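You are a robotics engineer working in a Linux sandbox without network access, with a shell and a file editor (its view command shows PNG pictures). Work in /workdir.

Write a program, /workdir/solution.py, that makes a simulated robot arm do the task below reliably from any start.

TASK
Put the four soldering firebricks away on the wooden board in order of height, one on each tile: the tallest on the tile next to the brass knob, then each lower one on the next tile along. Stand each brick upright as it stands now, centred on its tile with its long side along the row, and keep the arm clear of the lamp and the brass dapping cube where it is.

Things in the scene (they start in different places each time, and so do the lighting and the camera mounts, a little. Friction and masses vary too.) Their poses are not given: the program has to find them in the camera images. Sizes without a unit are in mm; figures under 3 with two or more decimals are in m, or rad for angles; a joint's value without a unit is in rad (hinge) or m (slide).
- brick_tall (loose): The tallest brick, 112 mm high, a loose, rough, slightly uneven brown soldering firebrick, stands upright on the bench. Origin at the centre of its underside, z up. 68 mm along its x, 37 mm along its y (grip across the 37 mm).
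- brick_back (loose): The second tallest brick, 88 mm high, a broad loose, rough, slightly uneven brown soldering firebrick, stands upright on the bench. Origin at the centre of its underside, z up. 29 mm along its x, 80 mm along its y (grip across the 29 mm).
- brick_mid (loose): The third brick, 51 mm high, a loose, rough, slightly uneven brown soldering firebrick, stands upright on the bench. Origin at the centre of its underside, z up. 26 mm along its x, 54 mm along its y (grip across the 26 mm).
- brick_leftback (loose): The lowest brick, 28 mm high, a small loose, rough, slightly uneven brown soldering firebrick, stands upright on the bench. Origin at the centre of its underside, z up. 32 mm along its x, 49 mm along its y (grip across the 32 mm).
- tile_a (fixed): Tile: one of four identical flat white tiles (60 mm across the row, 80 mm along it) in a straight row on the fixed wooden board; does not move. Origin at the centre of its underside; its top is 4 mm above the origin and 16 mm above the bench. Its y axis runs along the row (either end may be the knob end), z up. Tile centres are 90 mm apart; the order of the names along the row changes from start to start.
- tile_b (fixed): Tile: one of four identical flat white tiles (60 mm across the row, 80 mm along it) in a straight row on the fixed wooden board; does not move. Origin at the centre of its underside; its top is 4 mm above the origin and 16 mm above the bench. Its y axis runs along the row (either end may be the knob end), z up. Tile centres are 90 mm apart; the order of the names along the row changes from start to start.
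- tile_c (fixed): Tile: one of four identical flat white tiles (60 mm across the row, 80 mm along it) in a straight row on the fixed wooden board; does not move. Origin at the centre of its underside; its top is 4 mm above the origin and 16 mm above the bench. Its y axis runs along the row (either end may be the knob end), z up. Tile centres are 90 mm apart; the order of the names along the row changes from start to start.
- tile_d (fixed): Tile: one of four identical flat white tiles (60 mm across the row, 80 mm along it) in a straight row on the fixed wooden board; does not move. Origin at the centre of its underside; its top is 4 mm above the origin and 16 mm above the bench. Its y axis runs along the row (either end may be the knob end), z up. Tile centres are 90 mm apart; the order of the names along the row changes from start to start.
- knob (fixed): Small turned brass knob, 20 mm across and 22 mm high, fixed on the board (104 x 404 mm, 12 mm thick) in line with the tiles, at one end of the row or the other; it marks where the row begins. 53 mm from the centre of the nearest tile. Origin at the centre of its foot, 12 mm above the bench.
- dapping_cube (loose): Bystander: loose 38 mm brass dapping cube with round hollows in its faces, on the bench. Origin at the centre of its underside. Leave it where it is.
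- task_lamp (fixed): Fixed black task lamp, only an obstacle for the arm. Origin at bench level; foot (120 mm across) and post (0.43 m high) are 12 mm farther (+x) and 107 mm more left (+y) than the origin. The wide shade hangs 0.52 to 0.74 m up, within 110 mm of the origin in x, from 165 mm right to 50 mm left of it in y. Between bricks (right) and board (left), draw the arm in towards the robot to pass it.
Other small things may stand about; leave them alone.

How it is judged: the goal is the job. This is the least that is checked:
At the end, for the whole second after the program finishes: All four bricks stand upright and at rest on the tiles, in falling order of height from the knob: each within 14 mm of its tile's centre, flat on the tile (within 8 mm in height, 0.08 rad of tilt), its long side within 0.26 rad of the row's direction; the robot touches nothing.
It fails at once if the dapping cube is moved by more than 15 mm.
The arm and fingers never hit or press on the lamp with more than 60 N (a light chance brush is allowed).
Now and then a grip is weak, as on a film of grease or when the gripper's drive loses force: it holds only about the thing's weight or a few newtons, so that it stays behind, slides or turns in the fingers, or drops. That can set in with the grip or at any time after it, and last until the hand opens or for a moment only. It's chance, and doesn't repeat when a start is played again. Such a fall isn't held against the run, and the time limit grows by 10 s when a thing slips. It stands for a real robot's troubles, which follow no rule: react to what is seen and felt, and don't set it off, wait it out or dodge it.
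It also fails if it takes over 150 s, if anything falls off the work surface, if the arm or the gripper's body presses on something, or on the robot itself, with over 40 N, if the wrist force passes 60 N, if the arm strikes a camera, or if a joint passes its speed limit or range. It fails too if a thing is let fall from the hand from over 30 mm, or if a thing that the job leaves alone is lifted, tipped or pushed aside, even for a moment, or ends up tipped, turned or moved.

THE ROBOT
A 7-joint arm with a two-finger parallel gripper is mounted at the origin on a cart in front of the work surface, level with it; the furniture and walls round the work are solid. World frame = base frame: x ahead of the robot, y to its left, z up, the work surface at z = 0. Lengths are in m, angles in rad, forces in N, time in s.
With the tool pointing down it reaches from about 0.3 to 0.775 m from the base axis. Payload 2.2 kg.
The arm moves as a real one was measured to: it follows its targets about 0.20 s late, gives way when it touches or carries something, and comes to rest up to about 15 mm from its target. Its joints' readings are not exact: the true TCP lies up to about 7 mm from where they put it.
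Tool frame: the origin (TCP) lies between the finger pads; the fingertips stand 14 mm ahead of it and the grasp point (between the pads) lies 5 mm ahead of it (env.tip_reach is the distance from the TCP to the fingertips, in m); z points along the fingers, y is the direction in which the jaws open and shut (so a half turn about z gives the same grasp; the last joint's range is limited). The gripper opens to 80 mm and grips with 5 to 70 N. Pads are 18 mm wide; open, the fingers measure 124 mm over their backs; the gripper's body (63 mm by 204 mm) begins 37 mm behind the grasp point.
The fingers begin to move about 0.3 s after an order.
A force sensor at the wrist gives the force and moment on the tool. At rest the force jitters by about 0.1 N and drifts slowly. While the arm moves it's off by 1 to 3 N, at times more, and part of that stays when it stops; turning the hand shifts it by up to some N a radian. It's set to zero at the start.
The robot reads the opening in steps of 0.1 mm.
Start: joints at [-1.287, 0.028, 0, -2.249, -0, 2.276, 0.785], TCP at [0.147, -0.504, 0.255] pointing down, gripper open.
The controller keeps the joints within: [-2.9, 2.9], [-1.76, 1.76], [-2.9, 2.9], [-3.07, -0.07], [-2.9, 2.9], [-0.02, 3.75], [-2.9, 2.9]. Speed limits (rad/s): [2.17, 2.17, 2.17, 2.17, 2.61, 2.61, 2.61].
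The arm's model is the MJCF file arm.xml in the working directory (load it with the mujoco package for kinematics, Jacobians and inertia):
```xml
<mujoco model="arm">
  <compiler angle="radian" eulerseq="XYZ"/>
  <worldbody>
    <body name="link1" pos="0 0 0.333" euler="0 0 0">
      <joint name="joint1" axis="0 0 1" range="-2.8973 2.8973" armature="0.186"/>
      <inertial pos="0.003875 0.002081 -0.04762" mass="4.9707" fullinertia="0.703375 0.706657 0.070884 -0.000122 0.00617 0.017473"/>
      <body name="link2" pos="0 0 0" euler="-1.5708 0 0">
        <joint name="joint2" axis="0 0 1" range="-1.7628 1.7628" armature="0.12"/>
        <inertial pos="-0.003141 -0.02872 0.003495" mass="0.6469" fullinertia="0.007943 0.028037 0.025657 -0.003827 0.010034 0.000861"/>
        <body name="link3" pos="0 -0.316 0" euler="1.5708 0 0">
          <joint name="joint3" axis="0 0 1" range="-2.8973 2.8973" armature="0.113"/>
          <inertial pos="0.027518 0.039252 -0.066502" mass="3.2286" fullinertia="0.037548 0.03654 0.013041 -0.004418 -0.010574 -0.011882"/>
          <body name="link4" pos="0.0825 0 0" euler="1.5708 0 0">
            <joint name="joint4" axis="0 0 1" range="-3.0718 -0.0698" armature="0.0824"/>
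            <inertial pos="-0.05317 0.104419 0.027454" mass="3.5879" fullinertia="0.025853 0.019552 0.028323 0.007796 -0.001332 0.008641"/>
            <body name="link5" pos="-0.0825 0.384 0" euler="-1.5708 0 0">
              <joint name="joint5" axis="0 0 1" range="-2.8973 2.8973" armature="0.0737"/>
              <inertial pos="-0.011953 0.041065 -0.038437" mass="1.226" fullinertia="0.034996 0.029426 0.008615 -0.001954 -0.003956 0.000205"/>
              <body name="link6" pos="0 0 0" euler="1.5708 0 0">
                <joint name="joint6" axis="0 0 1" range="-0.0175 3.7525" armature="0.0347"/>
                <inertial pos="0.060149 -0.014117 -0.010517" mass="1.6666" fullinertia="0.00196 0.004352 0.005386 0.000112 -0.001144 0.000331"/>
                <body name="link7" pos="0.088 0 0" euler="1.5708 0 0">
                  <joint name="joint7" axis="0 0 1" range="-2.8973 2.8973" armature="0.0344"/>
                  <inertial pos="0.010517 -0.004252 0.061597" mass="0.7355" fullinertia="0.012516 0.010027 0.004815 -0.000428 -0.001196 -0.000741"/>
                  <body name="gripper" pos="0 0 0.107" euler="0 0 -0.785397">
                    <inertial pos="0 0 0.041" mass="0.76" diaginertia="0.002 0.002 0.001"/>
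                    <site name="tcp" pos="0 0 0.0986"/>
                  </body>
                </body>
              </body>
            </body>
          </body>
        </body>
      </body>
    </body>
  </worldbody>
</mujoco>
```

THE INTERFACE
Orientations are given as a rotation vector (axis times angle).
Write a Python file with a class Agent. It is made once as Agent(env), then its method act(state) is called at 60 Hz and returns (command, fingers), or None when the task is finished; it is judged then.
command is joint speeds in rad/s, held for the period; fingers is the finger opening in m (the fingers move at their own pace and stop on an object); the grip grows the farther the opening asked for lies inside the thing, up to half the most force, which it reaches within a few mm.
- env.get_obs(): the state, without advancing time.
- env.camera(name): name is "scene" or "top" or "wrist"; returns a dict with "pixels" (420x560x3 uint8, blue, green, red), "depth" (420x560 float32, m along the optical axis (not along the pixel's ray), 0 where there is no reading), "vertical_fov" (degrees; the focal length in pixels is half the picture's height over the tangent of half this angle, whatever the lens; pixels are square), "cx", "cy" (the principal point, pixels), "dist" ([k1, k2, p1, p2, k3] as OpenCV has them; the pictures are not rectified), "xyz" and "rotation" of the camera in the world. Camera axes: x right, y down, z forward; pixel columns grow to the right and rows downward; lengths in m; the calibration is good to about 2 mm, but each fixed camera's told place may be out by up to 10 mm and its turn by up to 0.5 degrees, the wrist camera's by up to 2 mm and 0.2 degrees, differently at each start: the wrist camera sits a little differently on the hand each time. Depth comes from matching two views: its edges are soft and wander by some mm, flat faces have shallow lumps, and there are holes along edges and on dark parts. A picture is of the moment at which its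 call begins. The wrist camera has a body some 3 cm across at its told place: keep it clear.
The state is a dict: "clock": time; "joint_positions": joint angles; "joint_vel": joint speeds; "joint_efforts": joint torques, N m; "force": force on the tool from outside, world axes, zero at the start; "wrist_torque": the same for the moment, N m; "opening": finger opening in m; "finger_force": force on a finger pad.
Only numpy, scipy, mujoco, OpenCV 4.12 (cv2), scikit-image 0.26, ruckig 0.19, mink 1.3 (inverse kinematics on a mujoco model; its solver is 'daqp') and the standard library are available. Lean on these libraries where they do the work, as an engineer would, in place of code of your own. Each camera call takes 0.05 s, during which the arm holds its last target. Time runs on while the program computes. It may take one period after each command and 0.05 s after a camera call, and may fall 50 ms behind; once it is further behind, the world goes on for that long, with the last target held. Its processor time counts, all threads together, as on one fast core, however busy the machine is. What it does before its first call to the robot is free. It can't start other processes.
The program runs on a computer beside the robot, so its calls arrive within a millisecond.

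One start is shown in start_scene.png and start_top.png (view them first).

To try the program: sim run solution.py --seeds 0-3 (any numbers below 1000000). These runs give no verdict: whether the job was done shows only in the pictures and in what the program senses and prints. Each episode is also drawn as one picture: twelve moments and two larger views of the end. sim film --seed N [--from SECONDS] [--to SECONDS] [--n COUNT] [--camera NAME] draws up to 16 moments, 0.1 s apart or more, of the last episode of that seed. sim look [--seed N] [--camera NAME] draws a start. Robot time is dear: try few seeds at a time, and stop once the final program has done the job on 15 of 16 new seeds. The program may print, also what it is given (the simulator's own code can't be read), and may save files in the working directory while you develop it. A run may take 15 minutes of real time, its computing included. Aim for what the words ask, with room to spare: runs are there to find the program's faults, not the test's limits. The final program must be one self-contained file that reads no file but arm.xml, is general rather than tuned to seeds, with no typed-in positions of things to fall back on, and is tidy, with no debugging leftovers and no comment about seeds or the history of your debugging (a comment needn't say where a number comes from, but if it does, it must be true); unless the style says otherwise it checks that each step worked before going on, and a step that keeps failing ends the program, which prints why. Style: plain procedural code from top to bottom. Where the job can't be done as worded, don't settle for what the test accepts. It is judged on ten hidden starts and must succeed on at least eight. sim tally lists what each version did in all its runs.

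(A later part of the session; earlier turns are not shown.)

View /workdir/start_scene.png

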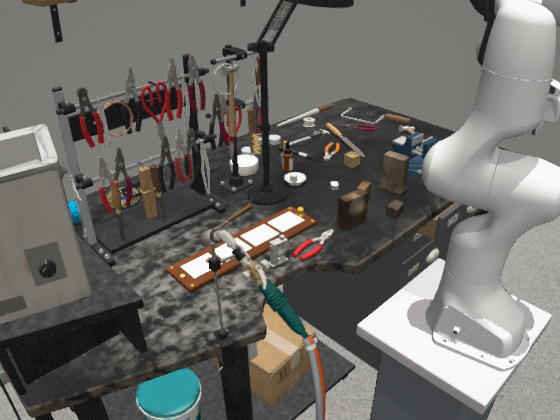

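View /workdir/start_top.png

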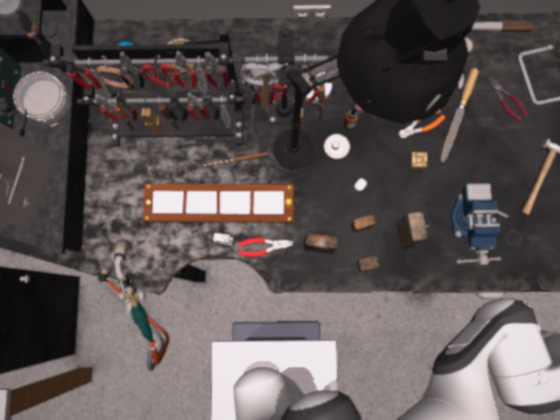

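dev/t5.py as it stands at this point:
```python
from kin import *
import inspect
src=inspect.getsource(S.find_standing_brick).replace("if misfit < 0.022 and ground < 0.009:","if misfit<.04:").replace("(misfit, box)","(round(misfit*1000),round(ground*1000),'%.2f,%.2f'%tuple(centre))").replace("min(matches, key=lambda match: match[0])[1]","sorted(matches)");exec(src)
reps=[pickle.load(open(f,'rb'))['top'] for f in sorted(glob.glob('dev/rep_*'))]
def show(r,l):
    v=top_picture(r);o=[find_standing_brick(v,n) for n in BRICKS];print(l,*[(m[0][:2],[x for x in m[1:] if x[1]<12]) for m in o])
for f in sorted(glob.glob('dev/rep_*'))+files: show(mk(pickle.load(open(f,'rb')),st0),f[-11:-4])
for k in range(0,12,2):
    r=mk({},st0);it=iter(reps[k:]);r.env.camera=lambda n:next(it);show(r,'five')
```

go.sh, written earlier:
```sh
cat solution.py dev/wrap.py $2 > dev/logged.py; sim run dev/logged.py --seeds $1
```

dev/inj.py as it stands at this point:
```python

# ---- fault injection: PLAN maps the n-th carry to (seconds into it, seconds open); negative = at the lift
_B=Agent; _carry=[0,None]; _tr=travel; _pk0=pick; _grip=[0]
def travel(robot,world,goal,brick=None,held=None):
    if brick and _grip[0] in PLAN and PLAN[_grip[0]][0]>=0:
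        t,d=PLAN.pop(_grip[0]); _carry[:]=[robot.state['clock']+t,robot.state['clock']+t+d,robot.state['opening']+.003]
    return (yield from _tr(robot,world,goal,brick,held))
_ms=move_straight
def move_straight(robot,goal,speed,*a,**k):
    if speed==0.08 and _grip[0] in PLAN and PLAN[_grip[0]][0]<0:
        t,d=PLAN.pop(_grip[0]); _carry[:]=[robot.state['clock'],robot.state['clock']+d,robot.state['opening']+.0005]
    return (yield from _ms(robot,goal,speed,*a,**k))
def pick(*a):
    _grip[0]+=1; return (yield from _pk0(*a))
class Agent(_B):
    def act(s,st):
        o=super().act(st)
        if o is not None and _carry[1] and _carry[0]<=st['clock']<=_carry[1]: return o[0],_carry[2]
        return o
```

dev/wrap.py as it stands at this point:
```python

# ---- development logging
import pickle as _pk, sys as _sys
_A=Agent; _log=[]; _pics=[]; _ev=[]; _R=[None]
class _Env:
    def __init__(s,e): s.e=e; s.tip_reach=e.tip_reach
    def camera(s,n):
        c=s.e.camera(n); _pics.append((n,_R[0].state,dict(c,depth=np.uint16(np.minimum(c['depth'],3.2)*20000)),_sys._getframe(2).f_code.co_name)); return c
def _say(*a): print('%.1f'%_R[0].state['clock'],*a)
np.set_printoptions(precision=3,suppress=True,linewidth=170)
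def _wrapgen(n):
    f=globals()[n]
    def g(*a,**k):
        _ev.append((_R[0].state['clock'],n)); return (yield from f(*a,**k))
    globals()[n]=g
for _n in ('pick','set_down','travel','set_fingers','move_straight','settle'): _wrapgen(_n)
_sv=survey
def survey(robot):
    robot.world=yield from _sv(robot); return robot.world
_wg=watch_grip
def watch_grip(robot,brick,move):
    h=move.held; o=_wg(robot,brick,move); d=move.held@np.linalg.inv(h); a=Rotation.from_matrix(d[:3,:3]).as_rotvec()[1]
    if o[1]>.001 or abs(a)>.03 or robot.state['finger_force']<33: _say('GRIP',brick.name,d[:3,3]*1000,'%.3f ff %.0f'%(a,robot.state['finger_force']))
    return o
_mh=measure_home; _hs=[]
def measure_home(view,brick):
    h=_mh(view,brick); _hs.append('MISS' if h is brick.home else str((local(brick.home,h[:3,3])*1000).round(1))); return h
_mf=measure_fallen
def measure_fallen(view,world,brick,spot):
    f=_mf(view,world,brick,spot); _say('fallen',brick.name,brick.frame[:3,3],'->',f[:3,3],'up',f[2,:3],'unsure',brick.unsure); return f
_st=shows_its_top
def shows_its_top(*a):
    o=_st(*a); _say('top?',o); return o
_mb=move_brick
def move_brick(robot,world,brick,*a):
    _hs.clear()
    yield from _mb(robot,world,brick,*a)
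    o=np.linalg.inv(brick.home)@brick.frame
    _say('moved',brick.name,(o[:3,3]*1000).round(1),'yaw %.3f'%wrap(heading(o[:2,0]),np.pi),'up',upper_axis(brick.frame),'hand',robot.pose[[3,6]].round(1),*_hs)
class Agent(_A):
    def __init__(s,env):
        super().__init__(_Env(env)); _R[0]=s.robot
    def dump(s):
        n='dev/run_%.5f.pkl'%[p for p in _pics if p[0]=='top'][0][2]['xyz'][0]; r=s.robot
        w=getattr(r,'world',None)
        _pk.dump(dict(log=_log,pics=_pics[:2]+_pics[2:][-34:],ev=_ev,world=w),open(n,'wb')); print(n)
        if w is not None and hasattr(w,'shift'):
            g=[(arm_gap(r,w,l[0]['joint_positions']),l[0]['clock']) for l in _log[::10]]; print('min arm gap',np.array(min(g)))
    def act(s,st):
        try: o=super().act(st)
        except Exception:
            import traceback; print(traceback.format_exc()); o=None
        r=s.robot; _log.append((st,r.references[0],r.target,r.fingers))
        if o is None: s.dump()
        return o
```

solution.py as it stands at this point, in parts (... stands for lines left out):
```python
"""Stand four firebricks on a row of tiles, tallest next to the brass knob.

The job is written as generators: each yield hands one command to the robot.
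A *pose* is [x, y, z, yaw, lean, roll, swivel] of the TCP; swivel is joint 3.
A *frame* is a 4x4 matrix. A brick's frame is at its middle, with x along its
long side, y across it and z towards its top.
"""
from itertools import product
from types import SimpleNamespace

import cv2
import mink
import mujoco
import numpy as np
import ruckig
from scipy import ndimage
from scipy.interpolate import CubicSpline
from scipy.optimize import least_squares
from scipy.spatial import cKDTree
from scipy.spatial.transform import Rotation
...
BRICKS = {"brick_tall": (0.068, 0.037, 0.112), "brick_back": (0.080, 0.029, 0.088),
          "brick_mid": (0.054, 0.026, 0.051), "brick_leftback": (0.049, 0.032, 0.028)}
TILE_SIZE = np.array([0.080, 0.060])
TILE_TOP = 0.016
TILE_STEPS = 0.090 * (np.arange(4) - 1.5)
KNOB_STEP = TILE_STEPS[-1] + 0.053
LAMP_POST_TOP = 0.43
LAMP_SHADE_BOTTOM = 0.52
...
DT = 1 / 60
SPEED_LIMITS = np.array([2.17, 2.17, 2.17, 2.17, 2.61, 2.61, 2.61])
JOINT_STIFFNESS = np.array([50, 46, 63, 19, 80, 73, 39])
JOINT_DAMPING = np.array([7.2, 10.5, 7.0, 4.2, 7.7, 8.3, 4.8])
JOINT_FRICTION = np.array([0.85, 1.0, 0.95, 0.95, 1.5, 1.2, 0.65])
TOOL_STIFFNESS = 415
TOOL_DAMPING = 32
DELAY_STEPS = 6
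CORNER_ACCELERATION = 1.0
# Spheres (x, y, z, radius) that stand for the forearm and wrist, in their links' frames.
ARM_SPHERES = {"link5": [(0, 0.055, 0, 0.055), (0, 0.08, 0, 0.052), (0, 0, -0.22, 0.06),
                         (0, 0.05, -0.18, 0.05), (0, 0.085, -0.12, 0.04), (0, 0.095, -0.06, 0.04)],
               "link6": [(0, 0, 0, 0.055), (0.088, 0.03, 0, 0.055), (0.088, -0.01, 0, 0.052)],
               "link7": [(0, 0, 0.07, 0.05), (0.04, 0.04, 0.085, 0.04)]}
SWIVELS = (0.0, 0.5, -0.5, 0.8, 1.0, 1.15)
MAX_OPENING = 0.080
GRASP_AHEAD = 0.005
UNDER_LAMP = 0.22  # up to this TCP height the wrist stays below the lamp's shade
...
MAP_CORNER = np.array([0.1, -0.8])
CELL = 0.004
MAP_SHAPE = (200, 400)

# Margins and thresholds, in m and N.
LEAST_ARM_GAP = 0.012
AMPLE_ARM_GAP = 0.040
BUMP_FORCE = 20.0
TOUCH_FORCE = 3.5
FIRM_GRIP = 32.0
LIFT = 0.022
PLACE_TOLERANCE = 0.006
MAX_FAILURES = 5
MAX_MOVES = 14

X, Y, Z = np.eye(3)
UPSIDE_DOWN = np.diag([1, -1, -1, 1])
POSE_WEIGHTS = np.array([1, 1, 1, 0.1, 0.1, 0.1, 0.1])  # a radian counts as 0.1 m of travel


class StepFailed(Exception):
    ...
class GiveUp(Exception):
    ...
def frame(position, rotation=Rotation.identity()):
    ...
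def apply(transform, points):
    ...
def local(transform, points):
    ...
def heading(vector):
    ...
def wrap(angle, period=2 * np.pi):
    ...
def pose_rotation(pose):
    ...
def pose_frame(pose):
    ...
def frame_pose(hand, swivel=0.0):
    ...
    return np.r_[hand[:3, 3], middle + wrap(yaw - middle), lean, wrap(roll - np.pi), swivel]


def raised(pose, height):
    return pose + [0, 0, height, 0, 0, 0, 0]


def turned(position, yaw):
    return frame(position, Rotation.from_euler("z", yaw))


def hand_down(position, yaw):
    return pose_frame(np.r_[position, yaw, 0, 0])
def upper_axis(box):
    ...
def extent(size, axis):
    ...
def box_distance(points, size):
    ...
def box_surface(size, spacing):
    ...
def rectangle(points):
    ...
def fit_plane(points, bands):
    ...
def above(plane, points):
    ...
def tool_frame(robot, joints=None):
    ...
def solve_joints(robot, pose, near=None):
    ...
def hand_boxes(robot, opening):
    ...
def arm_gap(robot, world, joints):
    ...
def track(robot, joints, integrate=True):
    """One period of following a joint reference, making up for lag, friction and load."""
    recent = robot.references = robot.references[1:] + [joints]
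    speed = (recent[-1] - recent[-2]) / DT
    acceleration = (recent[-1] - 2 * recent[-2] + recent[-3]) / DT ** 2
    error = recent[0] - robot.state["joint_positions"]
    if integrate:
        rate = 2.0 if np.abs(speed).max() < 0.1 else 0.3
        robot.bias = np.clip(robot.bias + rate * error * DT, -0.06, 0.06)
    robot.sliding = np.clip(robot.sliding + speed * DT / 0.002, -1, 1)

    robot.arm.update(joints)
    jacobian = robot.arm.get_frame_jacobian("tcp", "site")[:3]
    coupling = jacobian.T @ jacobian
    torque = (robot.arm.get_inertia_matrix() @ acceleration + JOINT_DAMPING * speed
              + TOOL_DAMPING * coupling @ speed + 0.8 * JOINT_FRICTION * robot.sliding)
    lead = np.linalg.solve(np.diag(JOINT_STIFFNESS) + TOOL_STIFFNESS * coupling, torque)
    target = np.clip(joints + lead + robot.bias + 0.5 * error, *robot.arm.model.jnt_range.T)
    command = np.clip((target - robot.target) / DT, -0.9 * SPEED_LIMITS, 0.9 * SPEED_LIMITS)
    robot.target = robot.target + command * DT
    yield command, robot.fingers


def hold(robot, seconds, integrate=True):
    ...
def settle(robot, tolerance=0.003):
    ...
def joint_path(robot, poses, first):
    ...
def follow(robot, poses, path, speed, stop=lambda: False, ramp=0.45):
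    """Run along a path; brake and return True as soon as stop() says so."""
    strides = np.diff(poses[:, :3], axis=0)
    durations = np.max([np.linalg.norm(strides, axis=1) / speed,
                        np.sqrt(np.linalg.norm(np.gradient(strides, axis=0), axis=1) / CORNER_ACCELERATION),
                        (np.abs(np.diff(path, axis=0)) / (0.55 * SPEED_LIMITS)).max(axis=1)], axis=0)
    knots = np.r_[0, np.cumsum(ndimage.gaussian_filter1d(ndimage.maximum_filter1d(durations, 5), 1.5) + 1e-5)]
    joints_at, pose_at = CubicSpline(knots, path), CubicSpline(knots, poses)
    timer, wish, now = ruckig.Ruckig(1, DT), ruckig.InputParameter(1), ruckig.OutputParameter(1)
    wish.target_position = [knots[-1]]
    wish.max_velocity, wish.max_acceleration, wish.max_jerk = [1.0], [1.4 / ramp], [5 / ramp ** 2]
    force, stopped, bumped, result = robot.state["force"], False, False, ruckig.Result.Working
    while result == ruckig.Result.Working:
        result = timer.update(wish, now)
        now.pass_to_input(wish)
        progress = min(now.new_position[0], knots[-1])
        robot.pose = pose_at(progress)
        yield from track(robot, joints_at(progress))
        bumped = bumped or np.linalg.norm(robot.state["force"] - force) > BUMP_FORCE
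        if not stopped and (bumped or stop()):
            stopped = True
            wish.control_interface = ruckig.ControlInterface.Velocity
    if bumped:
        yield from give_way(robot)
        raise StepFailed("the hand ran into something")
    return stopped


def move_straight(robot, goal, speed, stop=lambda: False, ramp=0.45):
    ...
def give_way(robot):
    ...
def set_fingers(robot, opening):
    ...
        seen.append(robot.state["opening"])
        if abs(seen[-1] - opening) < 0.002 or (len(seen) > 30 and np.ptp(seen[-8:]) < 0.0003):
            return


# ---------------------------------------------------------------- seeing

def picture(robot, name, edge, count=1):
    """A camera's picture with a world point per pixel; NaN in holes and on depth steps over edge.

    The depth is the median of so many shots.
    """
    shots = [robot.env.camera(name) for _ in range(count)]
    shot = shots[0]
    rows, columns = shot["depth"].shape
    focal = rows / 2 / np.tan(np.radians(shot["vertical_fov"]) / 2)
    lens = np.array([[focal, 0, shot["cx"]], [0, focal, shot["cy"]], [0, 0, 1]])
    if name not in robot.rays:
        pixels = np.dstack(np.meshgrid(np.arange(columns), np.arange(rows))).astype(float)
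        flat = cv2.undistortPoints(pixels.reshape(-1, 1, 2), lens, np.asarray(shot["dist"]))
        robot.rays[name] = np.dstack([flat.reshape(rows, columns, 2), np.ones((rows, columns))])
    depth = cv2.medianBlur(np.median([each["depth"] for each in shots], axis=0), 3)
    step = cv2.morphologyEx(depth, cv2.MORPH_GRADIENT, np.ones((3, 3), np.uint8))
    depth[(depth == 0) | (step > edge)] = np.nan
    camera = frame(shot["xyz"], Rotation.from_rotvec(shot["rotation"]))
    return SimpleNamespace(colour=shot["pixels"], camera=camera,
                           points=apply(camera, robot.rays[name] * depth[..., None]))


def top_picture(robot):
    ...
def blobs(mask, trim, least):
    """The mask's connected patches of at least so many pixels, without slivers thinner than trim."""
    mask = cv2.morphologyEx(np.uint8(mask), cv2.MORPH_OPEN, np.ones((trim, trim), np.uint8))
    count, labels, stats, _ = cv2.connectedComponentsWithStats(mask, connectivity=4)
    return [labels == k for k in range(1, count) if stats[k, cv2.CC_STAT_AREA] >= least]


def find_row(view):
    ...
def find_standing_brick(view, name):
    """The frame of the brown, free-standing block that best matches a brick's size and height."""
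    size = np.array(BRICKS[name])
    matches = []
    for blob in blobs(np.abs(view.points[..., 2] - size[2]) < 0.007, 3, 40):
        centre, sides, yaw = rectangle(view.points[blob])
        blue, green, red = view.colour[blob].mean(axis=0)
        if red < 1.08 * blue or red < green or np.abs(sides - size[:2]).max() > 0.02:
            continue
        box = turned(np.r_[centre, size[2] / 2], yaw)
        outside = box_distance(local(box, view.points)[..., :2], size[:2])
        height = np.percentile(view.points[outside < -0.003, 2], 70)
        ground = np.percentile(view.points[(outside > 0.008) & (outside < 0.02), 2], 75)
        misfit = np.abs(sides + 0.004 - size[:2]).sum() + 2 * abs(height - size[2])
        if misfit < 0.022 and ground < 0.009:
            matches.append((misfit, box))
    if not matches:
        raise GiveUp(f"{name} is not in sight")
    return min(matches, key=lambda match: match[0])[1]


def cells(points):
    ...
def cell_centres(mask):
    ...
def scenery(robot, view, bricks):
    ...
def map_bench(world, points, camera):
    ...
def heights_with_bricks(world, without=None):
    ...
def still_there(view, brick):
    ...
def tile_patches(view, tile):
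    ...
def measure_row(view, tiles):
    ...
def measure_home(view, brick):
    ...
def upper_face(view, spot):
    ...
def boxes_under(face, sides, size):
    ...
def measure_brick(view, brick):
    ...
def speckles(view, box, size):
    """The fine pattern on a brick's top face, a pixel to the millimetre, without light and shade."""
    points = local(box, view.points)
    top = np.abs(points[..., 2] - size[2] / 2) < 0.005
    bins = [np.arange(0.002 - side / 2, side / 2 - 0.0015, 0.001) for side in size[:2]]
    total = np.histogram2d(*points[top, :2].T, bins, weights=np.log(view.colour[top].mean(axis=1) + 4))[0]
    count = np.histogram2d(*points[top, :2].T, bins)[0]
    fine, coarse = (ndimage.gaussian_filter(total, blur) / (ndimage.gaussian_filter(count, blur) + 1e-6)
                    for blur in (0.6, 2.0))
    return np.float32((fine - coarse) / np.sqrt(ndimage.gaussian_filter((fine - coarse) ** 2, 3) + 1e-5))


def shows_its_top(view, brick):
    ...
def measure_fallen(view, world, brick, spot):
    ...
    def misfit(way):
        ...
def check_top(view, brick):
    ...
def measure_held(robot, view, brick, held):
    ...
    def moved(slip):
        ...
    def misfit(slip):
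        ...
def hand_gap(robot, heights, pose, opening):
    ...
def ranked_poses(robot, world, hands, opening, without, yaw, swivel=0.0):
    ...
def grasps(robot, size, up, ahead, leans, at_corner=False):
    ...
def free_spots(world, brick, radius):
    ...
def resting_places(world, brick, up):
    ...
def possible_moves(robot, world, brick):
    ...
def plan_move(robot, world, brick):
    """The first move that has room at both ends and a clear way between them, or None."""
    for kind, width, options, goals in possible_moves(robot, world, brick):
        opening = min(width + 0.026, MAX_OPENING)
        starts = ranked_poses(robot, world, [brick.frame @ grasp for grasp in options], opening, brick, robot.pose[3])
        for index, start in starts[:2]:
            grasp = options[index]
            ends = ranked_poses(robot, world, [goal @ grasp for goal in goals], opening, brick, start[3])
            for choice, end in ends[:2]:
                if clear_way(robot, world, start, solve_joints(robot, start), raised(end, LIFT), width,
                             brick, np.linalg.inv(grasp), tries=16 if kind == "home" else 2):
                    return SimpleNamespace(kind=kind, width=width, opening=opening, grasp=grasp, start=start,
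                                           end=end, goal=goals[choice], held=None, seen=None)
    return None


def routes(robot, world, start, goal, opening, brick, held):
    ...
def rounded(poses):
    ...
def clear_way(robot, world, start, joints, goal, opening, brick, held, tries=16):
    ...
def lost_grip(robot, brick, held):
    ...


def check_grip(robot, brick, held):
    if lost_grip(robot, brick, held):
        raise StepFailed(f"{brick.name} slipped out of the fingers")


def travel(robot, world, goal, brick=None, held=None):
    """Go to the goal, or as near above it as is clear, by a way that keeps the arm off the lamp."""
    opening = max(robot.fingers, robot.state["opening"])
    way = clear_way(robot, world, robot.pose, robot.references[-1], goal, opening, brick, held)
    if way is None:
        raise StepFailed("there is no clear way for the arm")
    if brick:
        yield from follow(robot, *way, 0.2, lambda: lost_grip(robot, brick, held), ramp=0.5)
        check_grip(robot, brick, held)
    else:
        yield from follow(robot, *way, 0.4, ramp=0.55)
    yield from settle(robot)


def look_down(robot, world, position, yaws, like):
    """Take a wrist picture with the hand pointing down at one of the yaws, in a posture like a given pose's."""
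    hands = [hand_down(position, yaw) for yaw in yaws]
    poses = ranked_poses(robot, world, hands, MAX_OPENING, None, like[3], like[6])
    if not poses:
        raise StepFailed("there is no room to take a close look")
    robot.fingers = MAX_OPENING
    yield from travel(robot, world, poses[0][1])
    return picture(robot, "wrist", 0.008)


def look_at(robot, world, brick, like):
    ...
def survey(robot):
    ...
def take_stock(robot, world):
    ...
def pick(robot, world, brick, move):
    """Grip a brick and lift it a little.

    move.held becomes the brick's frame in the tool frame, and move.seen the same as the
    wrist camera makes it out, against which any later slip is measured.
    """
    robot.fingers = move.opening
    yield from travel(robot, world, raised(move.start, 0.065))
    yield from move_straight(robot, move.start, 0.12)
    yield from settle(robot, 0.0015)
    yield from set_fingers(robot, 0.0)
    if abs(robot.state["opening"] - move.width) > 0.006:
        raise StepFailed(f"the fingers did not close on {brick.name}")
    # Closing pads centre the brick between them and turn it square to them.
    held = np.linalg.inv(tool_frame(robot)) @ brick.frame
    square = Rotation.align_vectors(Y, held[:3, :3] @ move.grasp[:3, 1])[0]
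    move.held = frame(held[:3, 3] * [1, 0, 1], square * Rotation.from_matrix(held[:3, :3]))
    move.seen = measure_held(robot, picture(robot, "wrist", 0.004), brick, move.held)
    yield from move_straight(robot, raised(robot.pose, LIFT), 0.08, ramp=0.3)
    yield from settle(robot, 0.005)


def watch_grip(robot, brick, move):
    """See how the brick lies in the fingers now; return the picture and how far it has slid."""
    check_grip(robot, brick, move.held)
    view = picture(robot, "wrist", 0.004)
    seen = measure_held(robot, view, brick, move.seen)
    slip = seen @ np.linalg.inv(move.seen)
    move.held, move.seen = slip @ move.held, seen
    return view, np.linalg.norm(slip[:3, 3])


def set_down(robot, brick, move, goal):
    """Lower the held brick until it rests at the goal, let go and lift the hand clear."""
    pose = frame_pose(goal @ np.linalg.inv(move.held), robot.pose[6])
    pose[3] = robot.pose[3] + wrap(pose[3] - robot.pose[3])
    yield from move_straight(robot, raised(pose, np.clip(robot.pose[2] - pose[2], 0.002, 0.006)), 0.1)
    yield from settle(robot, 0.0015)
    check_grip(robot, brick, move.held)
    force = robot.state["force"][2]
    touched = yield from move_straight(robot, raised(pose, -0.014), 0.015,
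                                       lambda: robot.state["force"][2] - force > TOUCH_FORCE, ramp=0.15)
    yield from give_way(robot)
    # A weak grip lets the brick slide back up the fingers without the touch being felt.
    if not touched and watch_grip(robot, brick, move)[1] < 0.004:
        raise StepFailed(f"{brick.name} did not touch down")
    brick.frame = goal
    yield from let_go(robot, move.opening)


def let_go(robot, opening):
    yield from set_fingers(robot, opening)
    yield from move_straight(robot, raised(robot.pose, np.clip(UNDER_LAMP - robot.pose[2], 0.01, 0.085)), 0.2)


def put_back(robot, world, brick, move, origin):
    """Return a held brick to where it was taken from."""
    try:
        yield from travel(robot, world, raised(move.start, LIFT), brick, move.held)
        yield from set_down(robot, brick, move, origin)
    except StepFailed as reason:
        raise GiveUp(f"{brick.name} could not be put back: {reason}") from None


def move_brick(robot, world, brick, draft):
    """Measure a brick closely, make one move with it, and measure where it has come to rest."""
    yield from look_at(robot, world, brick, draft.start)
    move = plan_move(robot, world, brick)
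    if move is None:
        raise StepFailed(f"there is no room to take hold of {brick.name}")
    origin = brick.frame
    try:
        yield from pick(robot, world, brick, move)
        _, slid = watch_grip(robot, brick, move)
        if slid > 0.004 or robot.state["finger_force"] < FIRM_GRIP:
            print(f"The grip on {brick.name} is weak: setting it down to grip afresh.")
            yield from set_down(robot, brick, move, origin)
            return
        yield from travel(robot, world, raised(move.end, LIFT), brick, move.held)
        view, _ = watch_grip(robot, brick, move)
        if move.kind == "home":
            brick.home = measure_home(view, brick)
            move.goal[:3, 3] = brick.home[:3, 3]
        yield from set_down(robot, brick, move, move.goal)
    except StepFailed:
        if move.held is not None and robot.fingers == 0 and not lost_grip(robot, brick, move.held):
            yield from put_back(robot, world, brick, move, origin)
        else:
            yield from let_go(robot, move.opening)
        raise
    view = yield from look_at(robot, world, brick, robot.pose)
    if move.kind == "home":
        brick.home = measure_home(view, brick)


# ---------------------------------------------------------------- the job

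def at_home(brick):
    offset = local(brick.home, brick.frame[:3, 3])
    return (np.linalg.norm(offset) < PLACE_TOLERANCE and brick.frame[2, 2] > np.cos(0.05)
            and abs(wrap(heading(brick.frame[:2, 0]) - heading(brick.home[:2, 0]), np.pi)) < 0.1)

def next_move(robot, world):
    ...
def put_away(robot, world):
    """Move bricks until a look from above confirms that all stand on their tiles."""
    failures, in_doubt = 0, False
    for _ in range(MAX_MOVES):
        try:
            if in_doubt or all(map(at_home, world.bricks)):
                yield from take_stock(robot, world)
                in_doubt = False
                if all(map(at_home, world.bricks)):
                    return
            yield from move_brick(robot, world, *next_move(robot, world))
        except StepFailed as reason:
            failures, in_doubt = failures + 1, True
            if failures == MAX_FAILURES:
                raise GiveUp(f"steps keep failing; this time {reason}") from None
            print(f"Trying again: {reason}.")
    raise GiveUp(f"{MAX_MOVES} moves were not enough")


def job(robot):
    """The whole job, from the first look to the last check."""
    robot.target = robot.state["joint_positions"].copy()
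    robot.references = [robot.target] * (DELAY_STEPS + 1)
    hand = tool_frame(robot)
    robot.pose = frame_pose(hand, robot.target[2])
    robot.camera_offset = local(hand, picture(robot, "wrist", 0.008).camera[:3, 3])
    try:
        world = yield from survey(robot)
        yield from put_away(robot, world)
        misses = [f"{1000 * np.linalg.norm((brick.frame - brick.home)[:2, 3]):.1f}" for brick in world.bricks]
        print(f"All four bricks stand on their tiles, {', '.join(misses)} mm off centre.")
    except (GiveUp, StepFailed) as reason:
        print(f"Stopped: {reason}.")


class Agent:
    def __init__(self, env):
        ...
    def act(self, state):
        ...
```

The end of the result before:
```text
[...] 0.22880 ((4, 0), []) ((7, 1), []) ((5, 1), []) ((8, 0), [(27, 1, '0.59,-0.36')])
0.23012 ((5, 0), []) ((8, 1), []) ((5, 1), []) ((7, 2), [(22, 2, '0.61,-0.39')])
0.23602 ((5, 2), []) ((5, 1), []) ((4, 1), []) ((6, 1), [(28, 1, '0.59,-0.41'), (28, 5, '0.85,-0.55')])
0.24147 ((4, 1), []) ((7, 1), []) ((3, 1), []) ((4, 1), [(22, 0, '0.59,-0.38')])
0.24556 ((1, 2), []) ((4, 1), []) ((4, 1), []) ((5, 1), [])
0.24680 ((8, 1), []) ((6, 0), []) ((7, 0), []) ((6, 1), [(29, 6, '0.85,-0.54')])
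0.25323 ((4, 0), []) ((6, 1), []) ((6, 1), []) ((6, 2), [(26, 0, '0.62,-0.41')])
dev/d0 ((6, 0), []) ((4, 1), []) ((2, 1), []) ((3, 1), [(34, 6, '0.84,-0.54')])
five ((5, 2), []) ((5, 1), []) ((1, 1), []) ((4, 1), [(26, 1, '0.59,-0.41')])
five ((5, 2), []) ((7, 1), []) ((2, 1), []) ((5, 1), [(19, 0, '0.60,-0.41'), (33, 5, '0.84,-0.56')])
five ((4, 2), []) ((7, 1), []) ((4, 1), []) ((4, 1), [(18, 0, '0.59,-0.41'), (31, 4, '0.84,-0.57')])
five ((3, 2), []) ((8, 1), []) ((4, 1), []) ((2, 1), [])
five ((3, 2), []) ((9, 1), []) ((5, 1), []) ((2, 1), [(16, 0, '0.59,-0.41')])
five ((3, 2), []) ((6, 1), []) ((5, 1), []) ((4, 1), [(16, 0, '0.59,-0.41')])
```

```bash
cd /workdir; sed -i 's/ + 2 \* abs(height - size\[2\])/ + 3 * abs(height - size[2])/; s/if misfit < 0.022 and ground/if misfit < 0.025 and ground/' solution.py; sed -i 's/misfit < 0.022/misfit < 0.025/' dev/t5.py; (cd dev; python t5.py | grep -o '((.*' | sed 's/.*((//' | sort | awk '{print $1,$3}' | tr '\n' ' '); echo; sim run solution.py --seeds 200-207 | grep -v drawn
```

```text
10, [(33, 11, [(28, 13, [(31, 2, [(22, 3, [(22, 3, [(33, 3, [(38, 3, []) 4, [(27, 4, [(27, 4, [(27, 4, [(32, 4, []) 4, [(31, 5, [(20, 5, [(22, 5, [(24, 5, [(26, 5, [(27, 5, [(30, 5, [(32, 5, []) 5, [(34, 6, [(25, 6, [(26, 6, [(34, 6, [(39, 7, [(20, 7, [(34, 7, []) 7, []) 7, [(27, 7, [(31, 8, [(32, 9, []) 
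seed 200: ran (95.03 s, 5.93 s of it while the program computed)
  peaks (forces smoothed over 0.04 s; joint_speed as a share of its limit): {'wrist_N': 30.32, 'joint_speed': 0.58}
  printed:
    Trying again: brick_tall slipped out of the fingers.
    The grip on brick_leftback is weak: setting it down to grip afresh.
    Trying again: brick_leftback slipped out of the fingers.
    Trying again: the hand ran into something.
    Trying again: the hand ran into something.
    Stopped: steps keep failing; this time the hand ran into something.
seed 201: ran (60.21 s, 1.29 s of it while the program computed)
  peaks (forces smoothed over 0.04 s; joint_speed as a share of its limit): {'wrist_N': 4.51, 'joint_speed': 0.57}
  printed:
    All four bricks stand on their tiles, 1.3, 0.7, 1.7, 1.4 mm off centre.
seed 202: ran (100.46 s, 1.86 s of it while the program computed)
  peaks (forces smoothed over 0.04 s; joint_speed as a share of its limit): {'wrist_N': 5.86, 'joint_speed': 0.55}
  printed:
    Trying again: the hand ran into something.
    Trying again: the hand ran into something.
    Trying again: the hand ran into something.
    All four bricks stand on their tiles, 2.9, 0.8, 2.0, 1.2 mm off centre.
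seed 203: ran (62.53 s, 1.18 s of it while the program computed)
  peaks (forces smoothed over 0.04 s; joint_speed as a share of its limit): {'wrist_N': 8.45, 'joint_speed': 0.56}
  printed:
    The grip on brick_leftback is weak: setting it down to grip afresh.
    All four bricks stand on their tiles, 1.5, 0.9, 0.4, 1.5 mm off centre.
seed 204: ran (55.28 s, 1.14 s of it while the program computed)
  peaks (forces smoothed over 0.04 s; joint_speed as a share of its limit): {'wrist_N': 4.43, 'joint_speed': 0.57}
  printed:
    All four bricks stand on their tiles, 1.6, 0.9, 0.8, 2.4 mm off centre.
seed 205: ran (52.34 s, 1.09 s of it while the program computed)
  peaks (forces smoothed over 0.04 s; joint_speed as a share of its limit): {'wrist_N': 7.51, 'joint_speed': 0.45}
  printed:
    The grip on brick_leftback is weak: setting it down to grip afresh.
    Stopped: brick_leftback could not be put back: the hand ran into something.
seed 206: ran (54.79 s, 1.11 s of it while the program computed)
  peaks (forces smoothed over 0.04 s; joint_speed as a share of its limit): {'wrist_N': 4.27, 'joint_speed': 0.56}
  printed:
    All four bricks stand on their tiles, 2.1, 1.0, 0.7, 0.7 mm off centre.
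seed 207: ran (58.38 s, 1.01 s of it while the program computed)
  peaks (forces smoothed over 0.04 s; joint_speed as a share of its limit): {'wrist_N': 4.68, 'joint_speed': 0.56}
  printed:
    All four bricks stand on their tiles, 3.4, 0.6, 0.7, 0.9 mm off centre.
8 run
```

```bash
cd /workdir; ls -t pics | head -8; sim film --seed 200 --from 55 --to 95 --n 16 --camera wrist
```

```text
film_44_207.png
film_44_206.png
film_44_205.png
film_44_204.png
film_44_203.png
film_44_202.png
film_44_201.png
film_44_200.png
picture: /workdir/pics/part_0_200.png
```

View /workdir/pics/part_0_200.png

View /workdir/pics/film_44_200.png

View /workdir/pics/film_44_205.png

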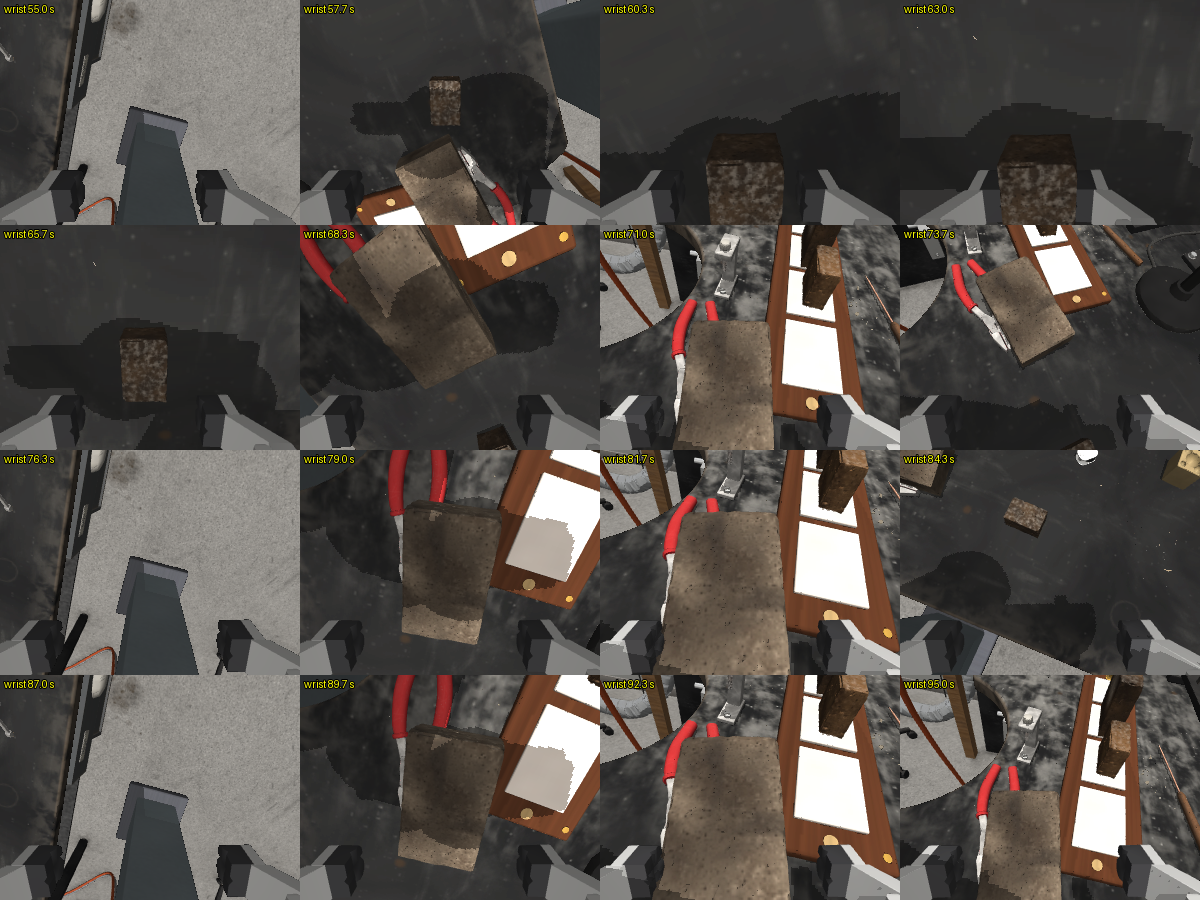

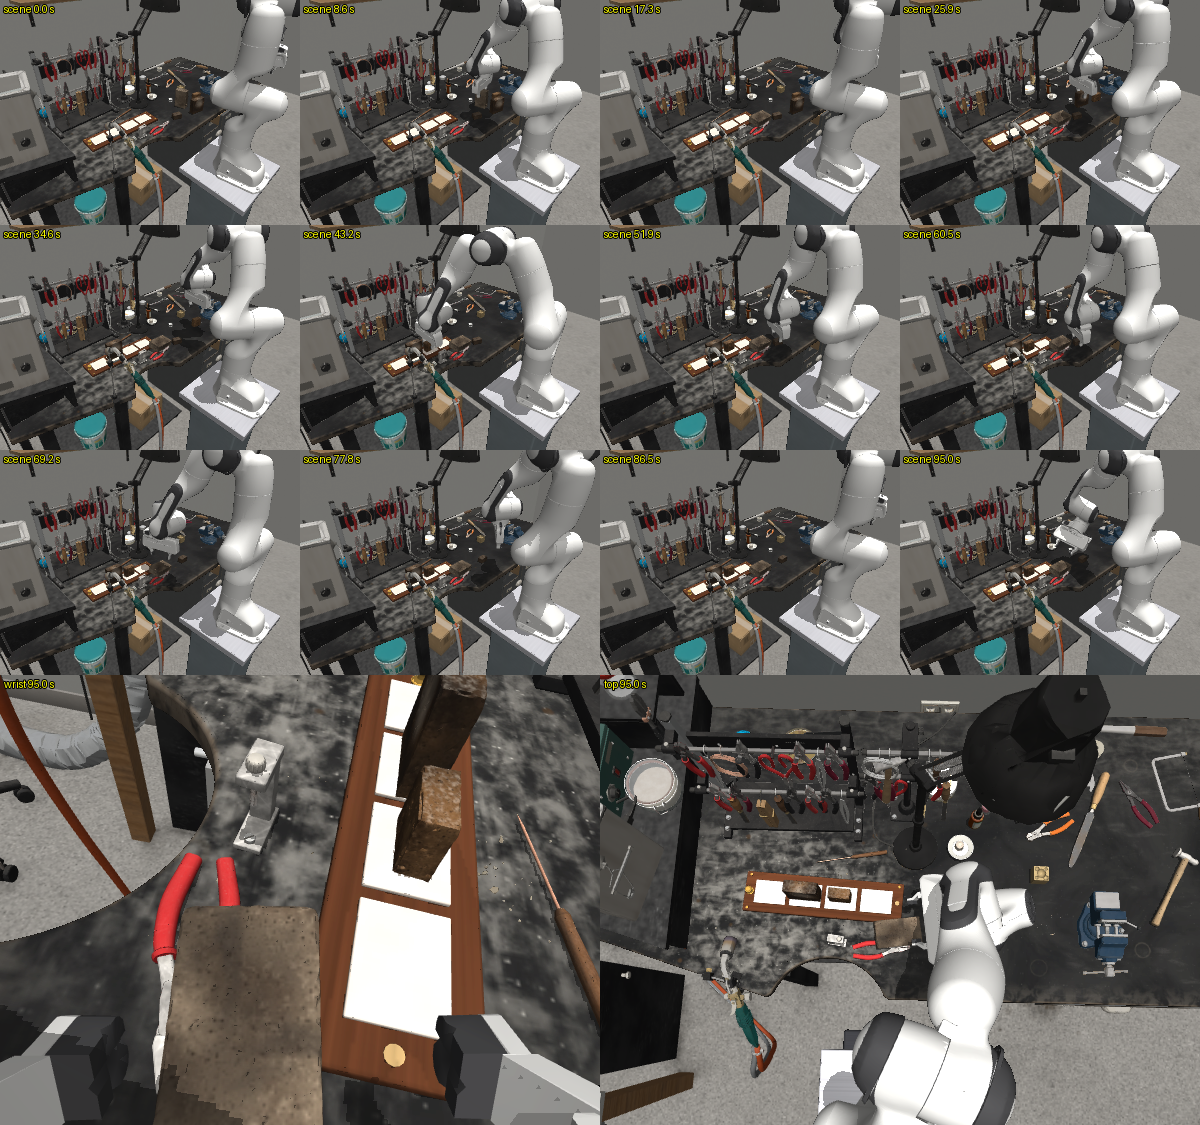

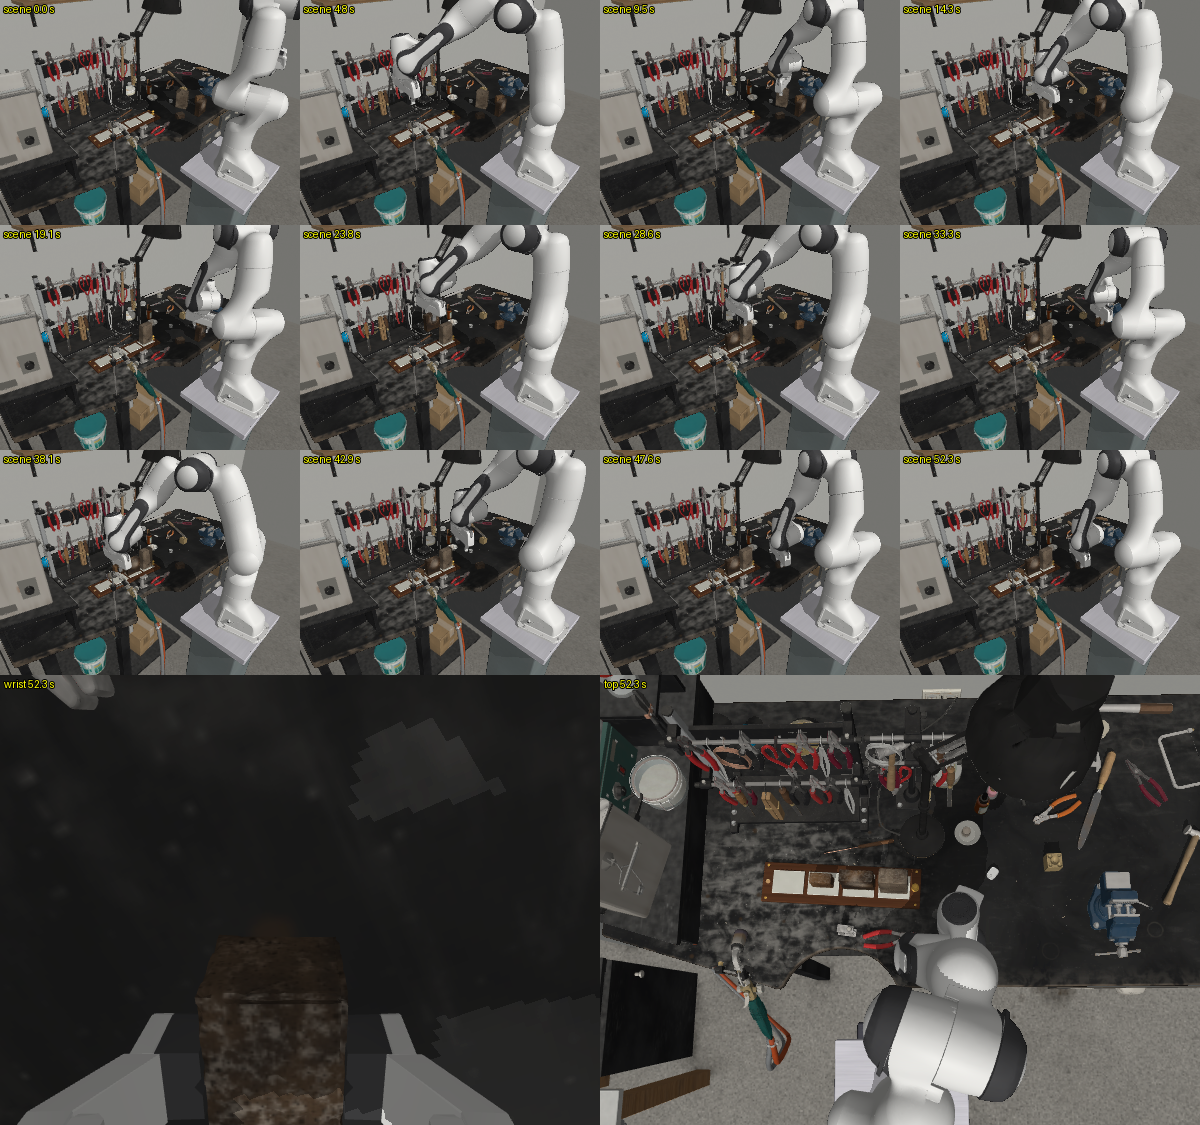

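```bash
cd /workdir; sim film --seed 200 --from 9.4 --to 12.4 --n 16 --camera wrist
```

```text
picture: /workdir/pics/part_1_200.png
```

View /workdir/pics/part_1_200.png

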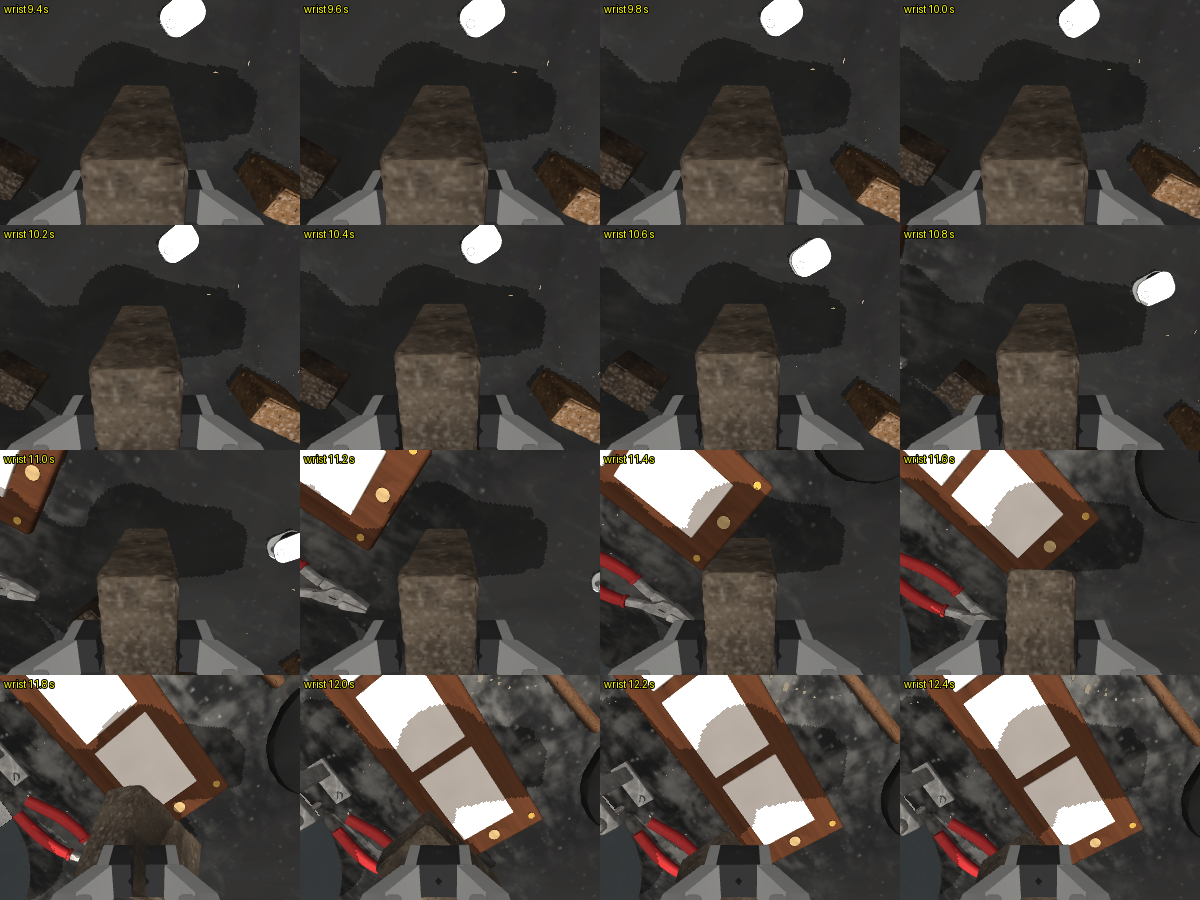

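```bash
cd /workdir; python - <<'E'
s=open('solution.py').read()
def between(a,b,new):
    global s
    i=s.index(a);j=s.index(b,i);s=s[:i]+new+s[j:]
def rep(a,b,n=1):
    global s
    assert s.count(a)==n,a;s=s.replace(a,b)
rep("DELAY_STEPS = 6\n","DELAY = 0.1\n")
rep("BUMP_FORCE = 20.0","BUMP_FORCE = 15.0")
rep("LIFT = 0.022\n","SLIP = 0.004\nLIFT = 0.022\n")
rep("MAX_FAILURES = 5\nMAX_MOVES = 14","MAX_FAILURES_IN_A_ROW = 4\nMAX_MOVES = 16")
rep('''    recent = robot.references = robot.references[1:] + [joints]
''','''    recent = robot.references = robot.references[1:] + [joints]
    robot.clocks = robot.clocks[1:] + [robot.state["clock"]]
''')
rep('''    error = recent[0] - robot.state["joint_positions"]
''','''    due = np.searchsorted(robot.clocks, robot.state["clock"] - DELAY + DT / 2) - 1
    error = recent[max(due, 0)] - robot.state["joint_positions"]
''')
rep('''    robot.references = [robot.target] * (DELAY_STEPS + 1)
''','''    robot.references = [robot.target] * (round(DELAY / DT) + 1)
    robot.clocks = [robot.state["clock"]] * len(robot.references)
''')
rep('''    force, stopped, bumped, result = robot.state["force"], False, False, ruckig.Result.Working
''','''    forces, stopped, bumped, result = [robot.state["force"]], False, False, ruckig.Result.Working
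''')
rep('''        bumped = bumped or np.linalg.norm(robot.state["force"] - force) > BUMP_FORCE
''','''        forces.append(robot.state["force"])
        bumped = bumped or np.linalg.norm(np.median(forces[-3:], axis=0) - forces[0]) > BUMP_FORCE
''')
rep('''            wish.control_interface = ruckig.ControlInterface.Velocity
''','''            wish.control_interface = ruckig.ControlInterface.Velocity
            wish.max_acceleration, wish.max_jerk = [2.5 / ramp], [16 / ramp ** 2]
''')
rep('''def turned(position, yaw):''','''def backed_off(pose, distance):
    """The pose moved up as steeply as keeps the fingers parallel to the faces between them."""
    jaws = pose_rotation(pose).apply(Y)
    return pose + np.r_[distance * (Z - jaws[2] * jaws), 0, 0, 0, 0]


def turned(position, yaw):''')
rep('''    return SimpleNamespace(colour=shot["pixels"], camera=camera,''','''    return SimpleNamespace(colour=shot["pixels"], depth=depth, camera=camera,''')
between("def travel(","def look_down(",'''def travel(robot, world, goal, brick=None, held=None, slipping=lambda: False):
    """Go to the goal, or as near above it as is clear; return True if a slipping brick cut the way short."""
    opening = max(robot.fingers, robot.state["opening"])
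    way = clear_way(robot, world, robot.pose, robot.references[-1], goal, opening, brick, held)
    if way is None:
        raise StepFailed("there is no clear way for the arm")
    if brick:
        stopped = yield from follow(robot, *way, 0.18, lambda: lost_grip(robot, brick, held) or slipping(), ramp=0.5)
        check_grip(robot, brick, held)
    else:
        stopped = yield from follow(robot, *way, 0.4, ramp=0.55)
    yield from settle(robot, 0.01 if stopped else 0.003)
    return stopped


''')
rep('''    yield from travel(robot, world, raised(move.start, 0.065))
    yield from move_straight(robot, move.start, 0.12)
''','''    yield from travel(robot, world, backed_off(move.start, 0.065))
    if move.opening - move.width < 0.02 or abs(move.start[5]) > 0.05:
        yield from move_straight(robot, backed_off(move.start, 0.04), 0.12)
        yield from settle(robot, 0.001)
        yield from move_straight(robot, move.start, 0.035)
    else:
        yield from move_straight(robot, move.start, 0.12)
''')
rep("    yield from move_straight(robot, raised(robot.pose, np.clip(UNDER_LAMP - robot.pose[2], 0.01, 0.085)), 0.2)",
"    yield from move_straight(robot, backed_off(robot.pose, np.clip(UNDER_LAMP - robot.pose[2], 0.01, 0.085)), 0.2)")
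rep("watch_grip(robot, brick, move)[1] < 0.004","watch_grip(robot, brick, move)[1] < SLIP")
rep('''def set_down(''','''def slip_alarm(robot, brick, move, view):
    """A test, for use on the way, of whether the grip has weakened or the brick has shifted since this picture."""
    points = local(tool_frame(robot), view.points)
    pixels = np.nonzero((box_distance(local(move.seen, points), brick.size) < 0.003)
                        & (np.abs(points[..., 1]) < move.width / 2 - 0.004))
    grip, periods = robot.state["finger_force"], count(1)

    def slipping():
        if robot.state["finger_force"] < 0.85 * grip:
            return True
        if next(periods) % 12:
            return False
        depth = robot.env.camera("wrist")["depth"][pixels]
        return np.sum((depth > 0) & (np.abs(depth - view.depth[pixels]) > SLIP)) > 0.15 * len(depth)

    return slipping


def landing_below(robot, world, brick, move):
    """The held brick's frame if put straight down, or None if it would not stand safely there."""
    up = upper_axis(brick.frame)
    level = Rotation.align_vectors(Z, brick.frame[:3, :3] @ up)[0]
    goal = frame(brick.frame[:3, 3], level * Rotation.from_matrix(brick.frame[:3, :3]))
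    heights = heights_with_bricks(world, brick)
    under = cells(apply(goal, box_surface(brick.size + 0.010, CELL)))
    low, ground, high = np.percentile(heights[under], [3, 60, 99])
    goal[2, 3] = ground + extent(brick.size, up) / 2
    pose = frame_pose(goal @ np.linalg.inv(move.held), robot.pose[6])
    joints = solve_joints(robot, pose, robot.references[-1])
    safe = (level.magnitude() < 0.3 and high - low < 0.007 and ground < TILE_TOP + 0.01
            and world.edge[under].min() > 0.03 and hand_gap(robot, heights, pose, move.opening) > 0.004
            and joints is not None and arm_gap(robot, world, joints) > LEAST_ARM_GAP)
    return goal if safe else None


def carry(robot, world, brick, move):
    """Carry the lifted brick to above its goal; return the frame to set it down in.

    That is the goal, or level ground on the way if the brick begins to slip.
    """
    view, slid = watch_grip(robot, brick, move)
    refuge = move.origin if slid > SLIP or robot.state["finger_force"] < FIRM_GRIP else None
    while refuge is None:
        alarm = slip_alarm(robot, brick, move, view)
        stopped = yield from travel(robot, world, raised(move.end, LIFT), brick, move.held, alarm)
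        view, _ = watch_grip(robot, brick, move)
        if not stopped:
            if move.kind == "home":
                brick.home = measure_home(view, brick)
                move.goal[:3, 3] = brick.home[:3, 3]
            return move.goal
        refuge = landing_below(robot, world, brick, move)
    print(f"The grip on {brick.name} is weak: setting it down to grip afresh.")
    return refuge


def set_down(''')
rep("from itertools import product","from itertools import count, product")
rep("def picture(robot, name, edge, count=1)","def picture(robot, name, edge, repeats=1)");rep("for _ in range(count)]","for _ in range(repeats)]");rep("count=5","repeats=5")
rep("    count, labels, stats, _ =","    total, labels, stats, _ =");rep("for k in range(1, count)","for k in range(1, total)")
rep("    count = np.histogram2d","    hits = np.histogram2d");rep("gaussian_filter(count, blur)","gaussian_filter(hits, blur)")
rep('''    move.held, move.seen = slip @ move.held, seen
''','''    move.held, move.seen = slip @ move.held, seen
    brick.frame = tool_frame(robot) @ move.held
''')
rep("def put_back(robot, world, brick, move, origin):","def put_back(robot, world, brick, move):")
rep("        yield from set_down(robot, brick, move, origin)\n    except StepFailed as","        yield from set_down(robot, brick, move, move.origin)\n    except StepFailed as")
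rep("end=end, goal=goals[choice], held=None, seen=None)","end=end, origin=brick.frame, goal=goals[choice], held=None, seen=None)")
between("    origin = brick.frame\n","# ---------------------------------------------------------------- the job",'''    try:
        yield from pick(robot, world, brick, move)
        goal = yield from carry(robot, world, brick, move)
        yield from set_down(robot, brick, move, goal)
    except StepFailed:
        if move.held is not None and robot.fingers == 0 and not lost_grip(robot, brick, move.held):
            yield from put_back(robot, world, brick, move)
        else:
            yield from let_go(robot, move.opening)
        raise
    view = yield from look_at(robot, world, brick, robot.pose)
    if move.kind == "home" and goal is move.goal:
        brick.home = measure_home(view, brick)


''')
rep('''*next_move(robot, world))
''','''*next_move(robot, world))
            failures = 0
''')
rep("failures == MAX_FAILURES:","failures == MAX_FAILURES_IN_A_ROW:")
open('solution.py','w').write(s)
w=open('dev/inj.py').read()
w=w.replace("def travel(robot,world,goal,brick=None,held=None):","def travel(robot,world,goal,brick=None,held=None,*a):").replace("_tr(robot,world,goal,brick,held)","_tr(robot,world,goal,brick,held,*a)").replace("robot.state['opening']+.003]","robot.state['opening']+(.003 if d>.2 else .0005)]")
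open('dev/inj.py','w').write(w)
w=open('dev/wrap.py').read()
w=w.replace("_pics.append((n,","_sys._getframe(1).f_code.co_name=='slipping' or _pics.append((n,")
w=w.replace("_mb=move_brick","""_lb=landing_below
def landing_below(*a):
    o=_lb(*a); _say('landing',a[2].frame[:3,3],None if o is None else o[:3,3]); return o
_mb=move_brick""")
open('dev/wrap.py','w').write(w)
E
awk 'length>120' solution.py; rm -f dev/run_*; (cat dev/inj.py; echo "PLAN={1:(.05,.12),3:(1.2,.12),5:(2.2,.1)}") > dev/i1.py; sh go.sh 200 dev/i1.py
```

```text
seed 200: ran (59.06 s, 1.51 s of it while the program computed)
  peaks (forces smoothed over 0.04 s; joint_speed as a share of its limit): {'wrist_N': 5.88, 'joint_speed': 0.49}
  printed:
    10.5 landing [ 0.476 -0.211  0.079] None
    18.5 moved brick_tall [-0.9  1.  -0. ] yaw 0.005 up [0. 0. 1.] hand [ 1.5 -0. ] [-0.1  1.6  0.1] [ 0.  -0.9 -0. ]
    31.9 moved brick_back [0.7 0.6 0.2] yaw 0.009 up [0. 0. 1.] hand [-1.6  0. ] [-1.8  1.1 -0.6] MISS
    45.0 moved brick_mid [-0.9 -1.3  0.2] yaw 0.001 up [0. 0. 1.] hand [-1.6  0. ] [-2.6  2.1 -0.3] [ 0.3 -1.1  0.1]
    55.0 moved brick_leftback [-1.6 -1.8 -0. ] yaw 0.006 up [0. 0. 1.] hand [-1.6  0. ] [-3.6  2.7 -0.1] [-0.1 -0.9  0.1]
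    All four bricks stand on their tiles, 1.3, 0.9, 1.6, 2.4 mm off centre.
    dev/run_0.23961.pkl
    min arm gap [0.053 5.983]
seed 200 drawn, picture: /workdir/pics/film_45_200.png
1 run
```

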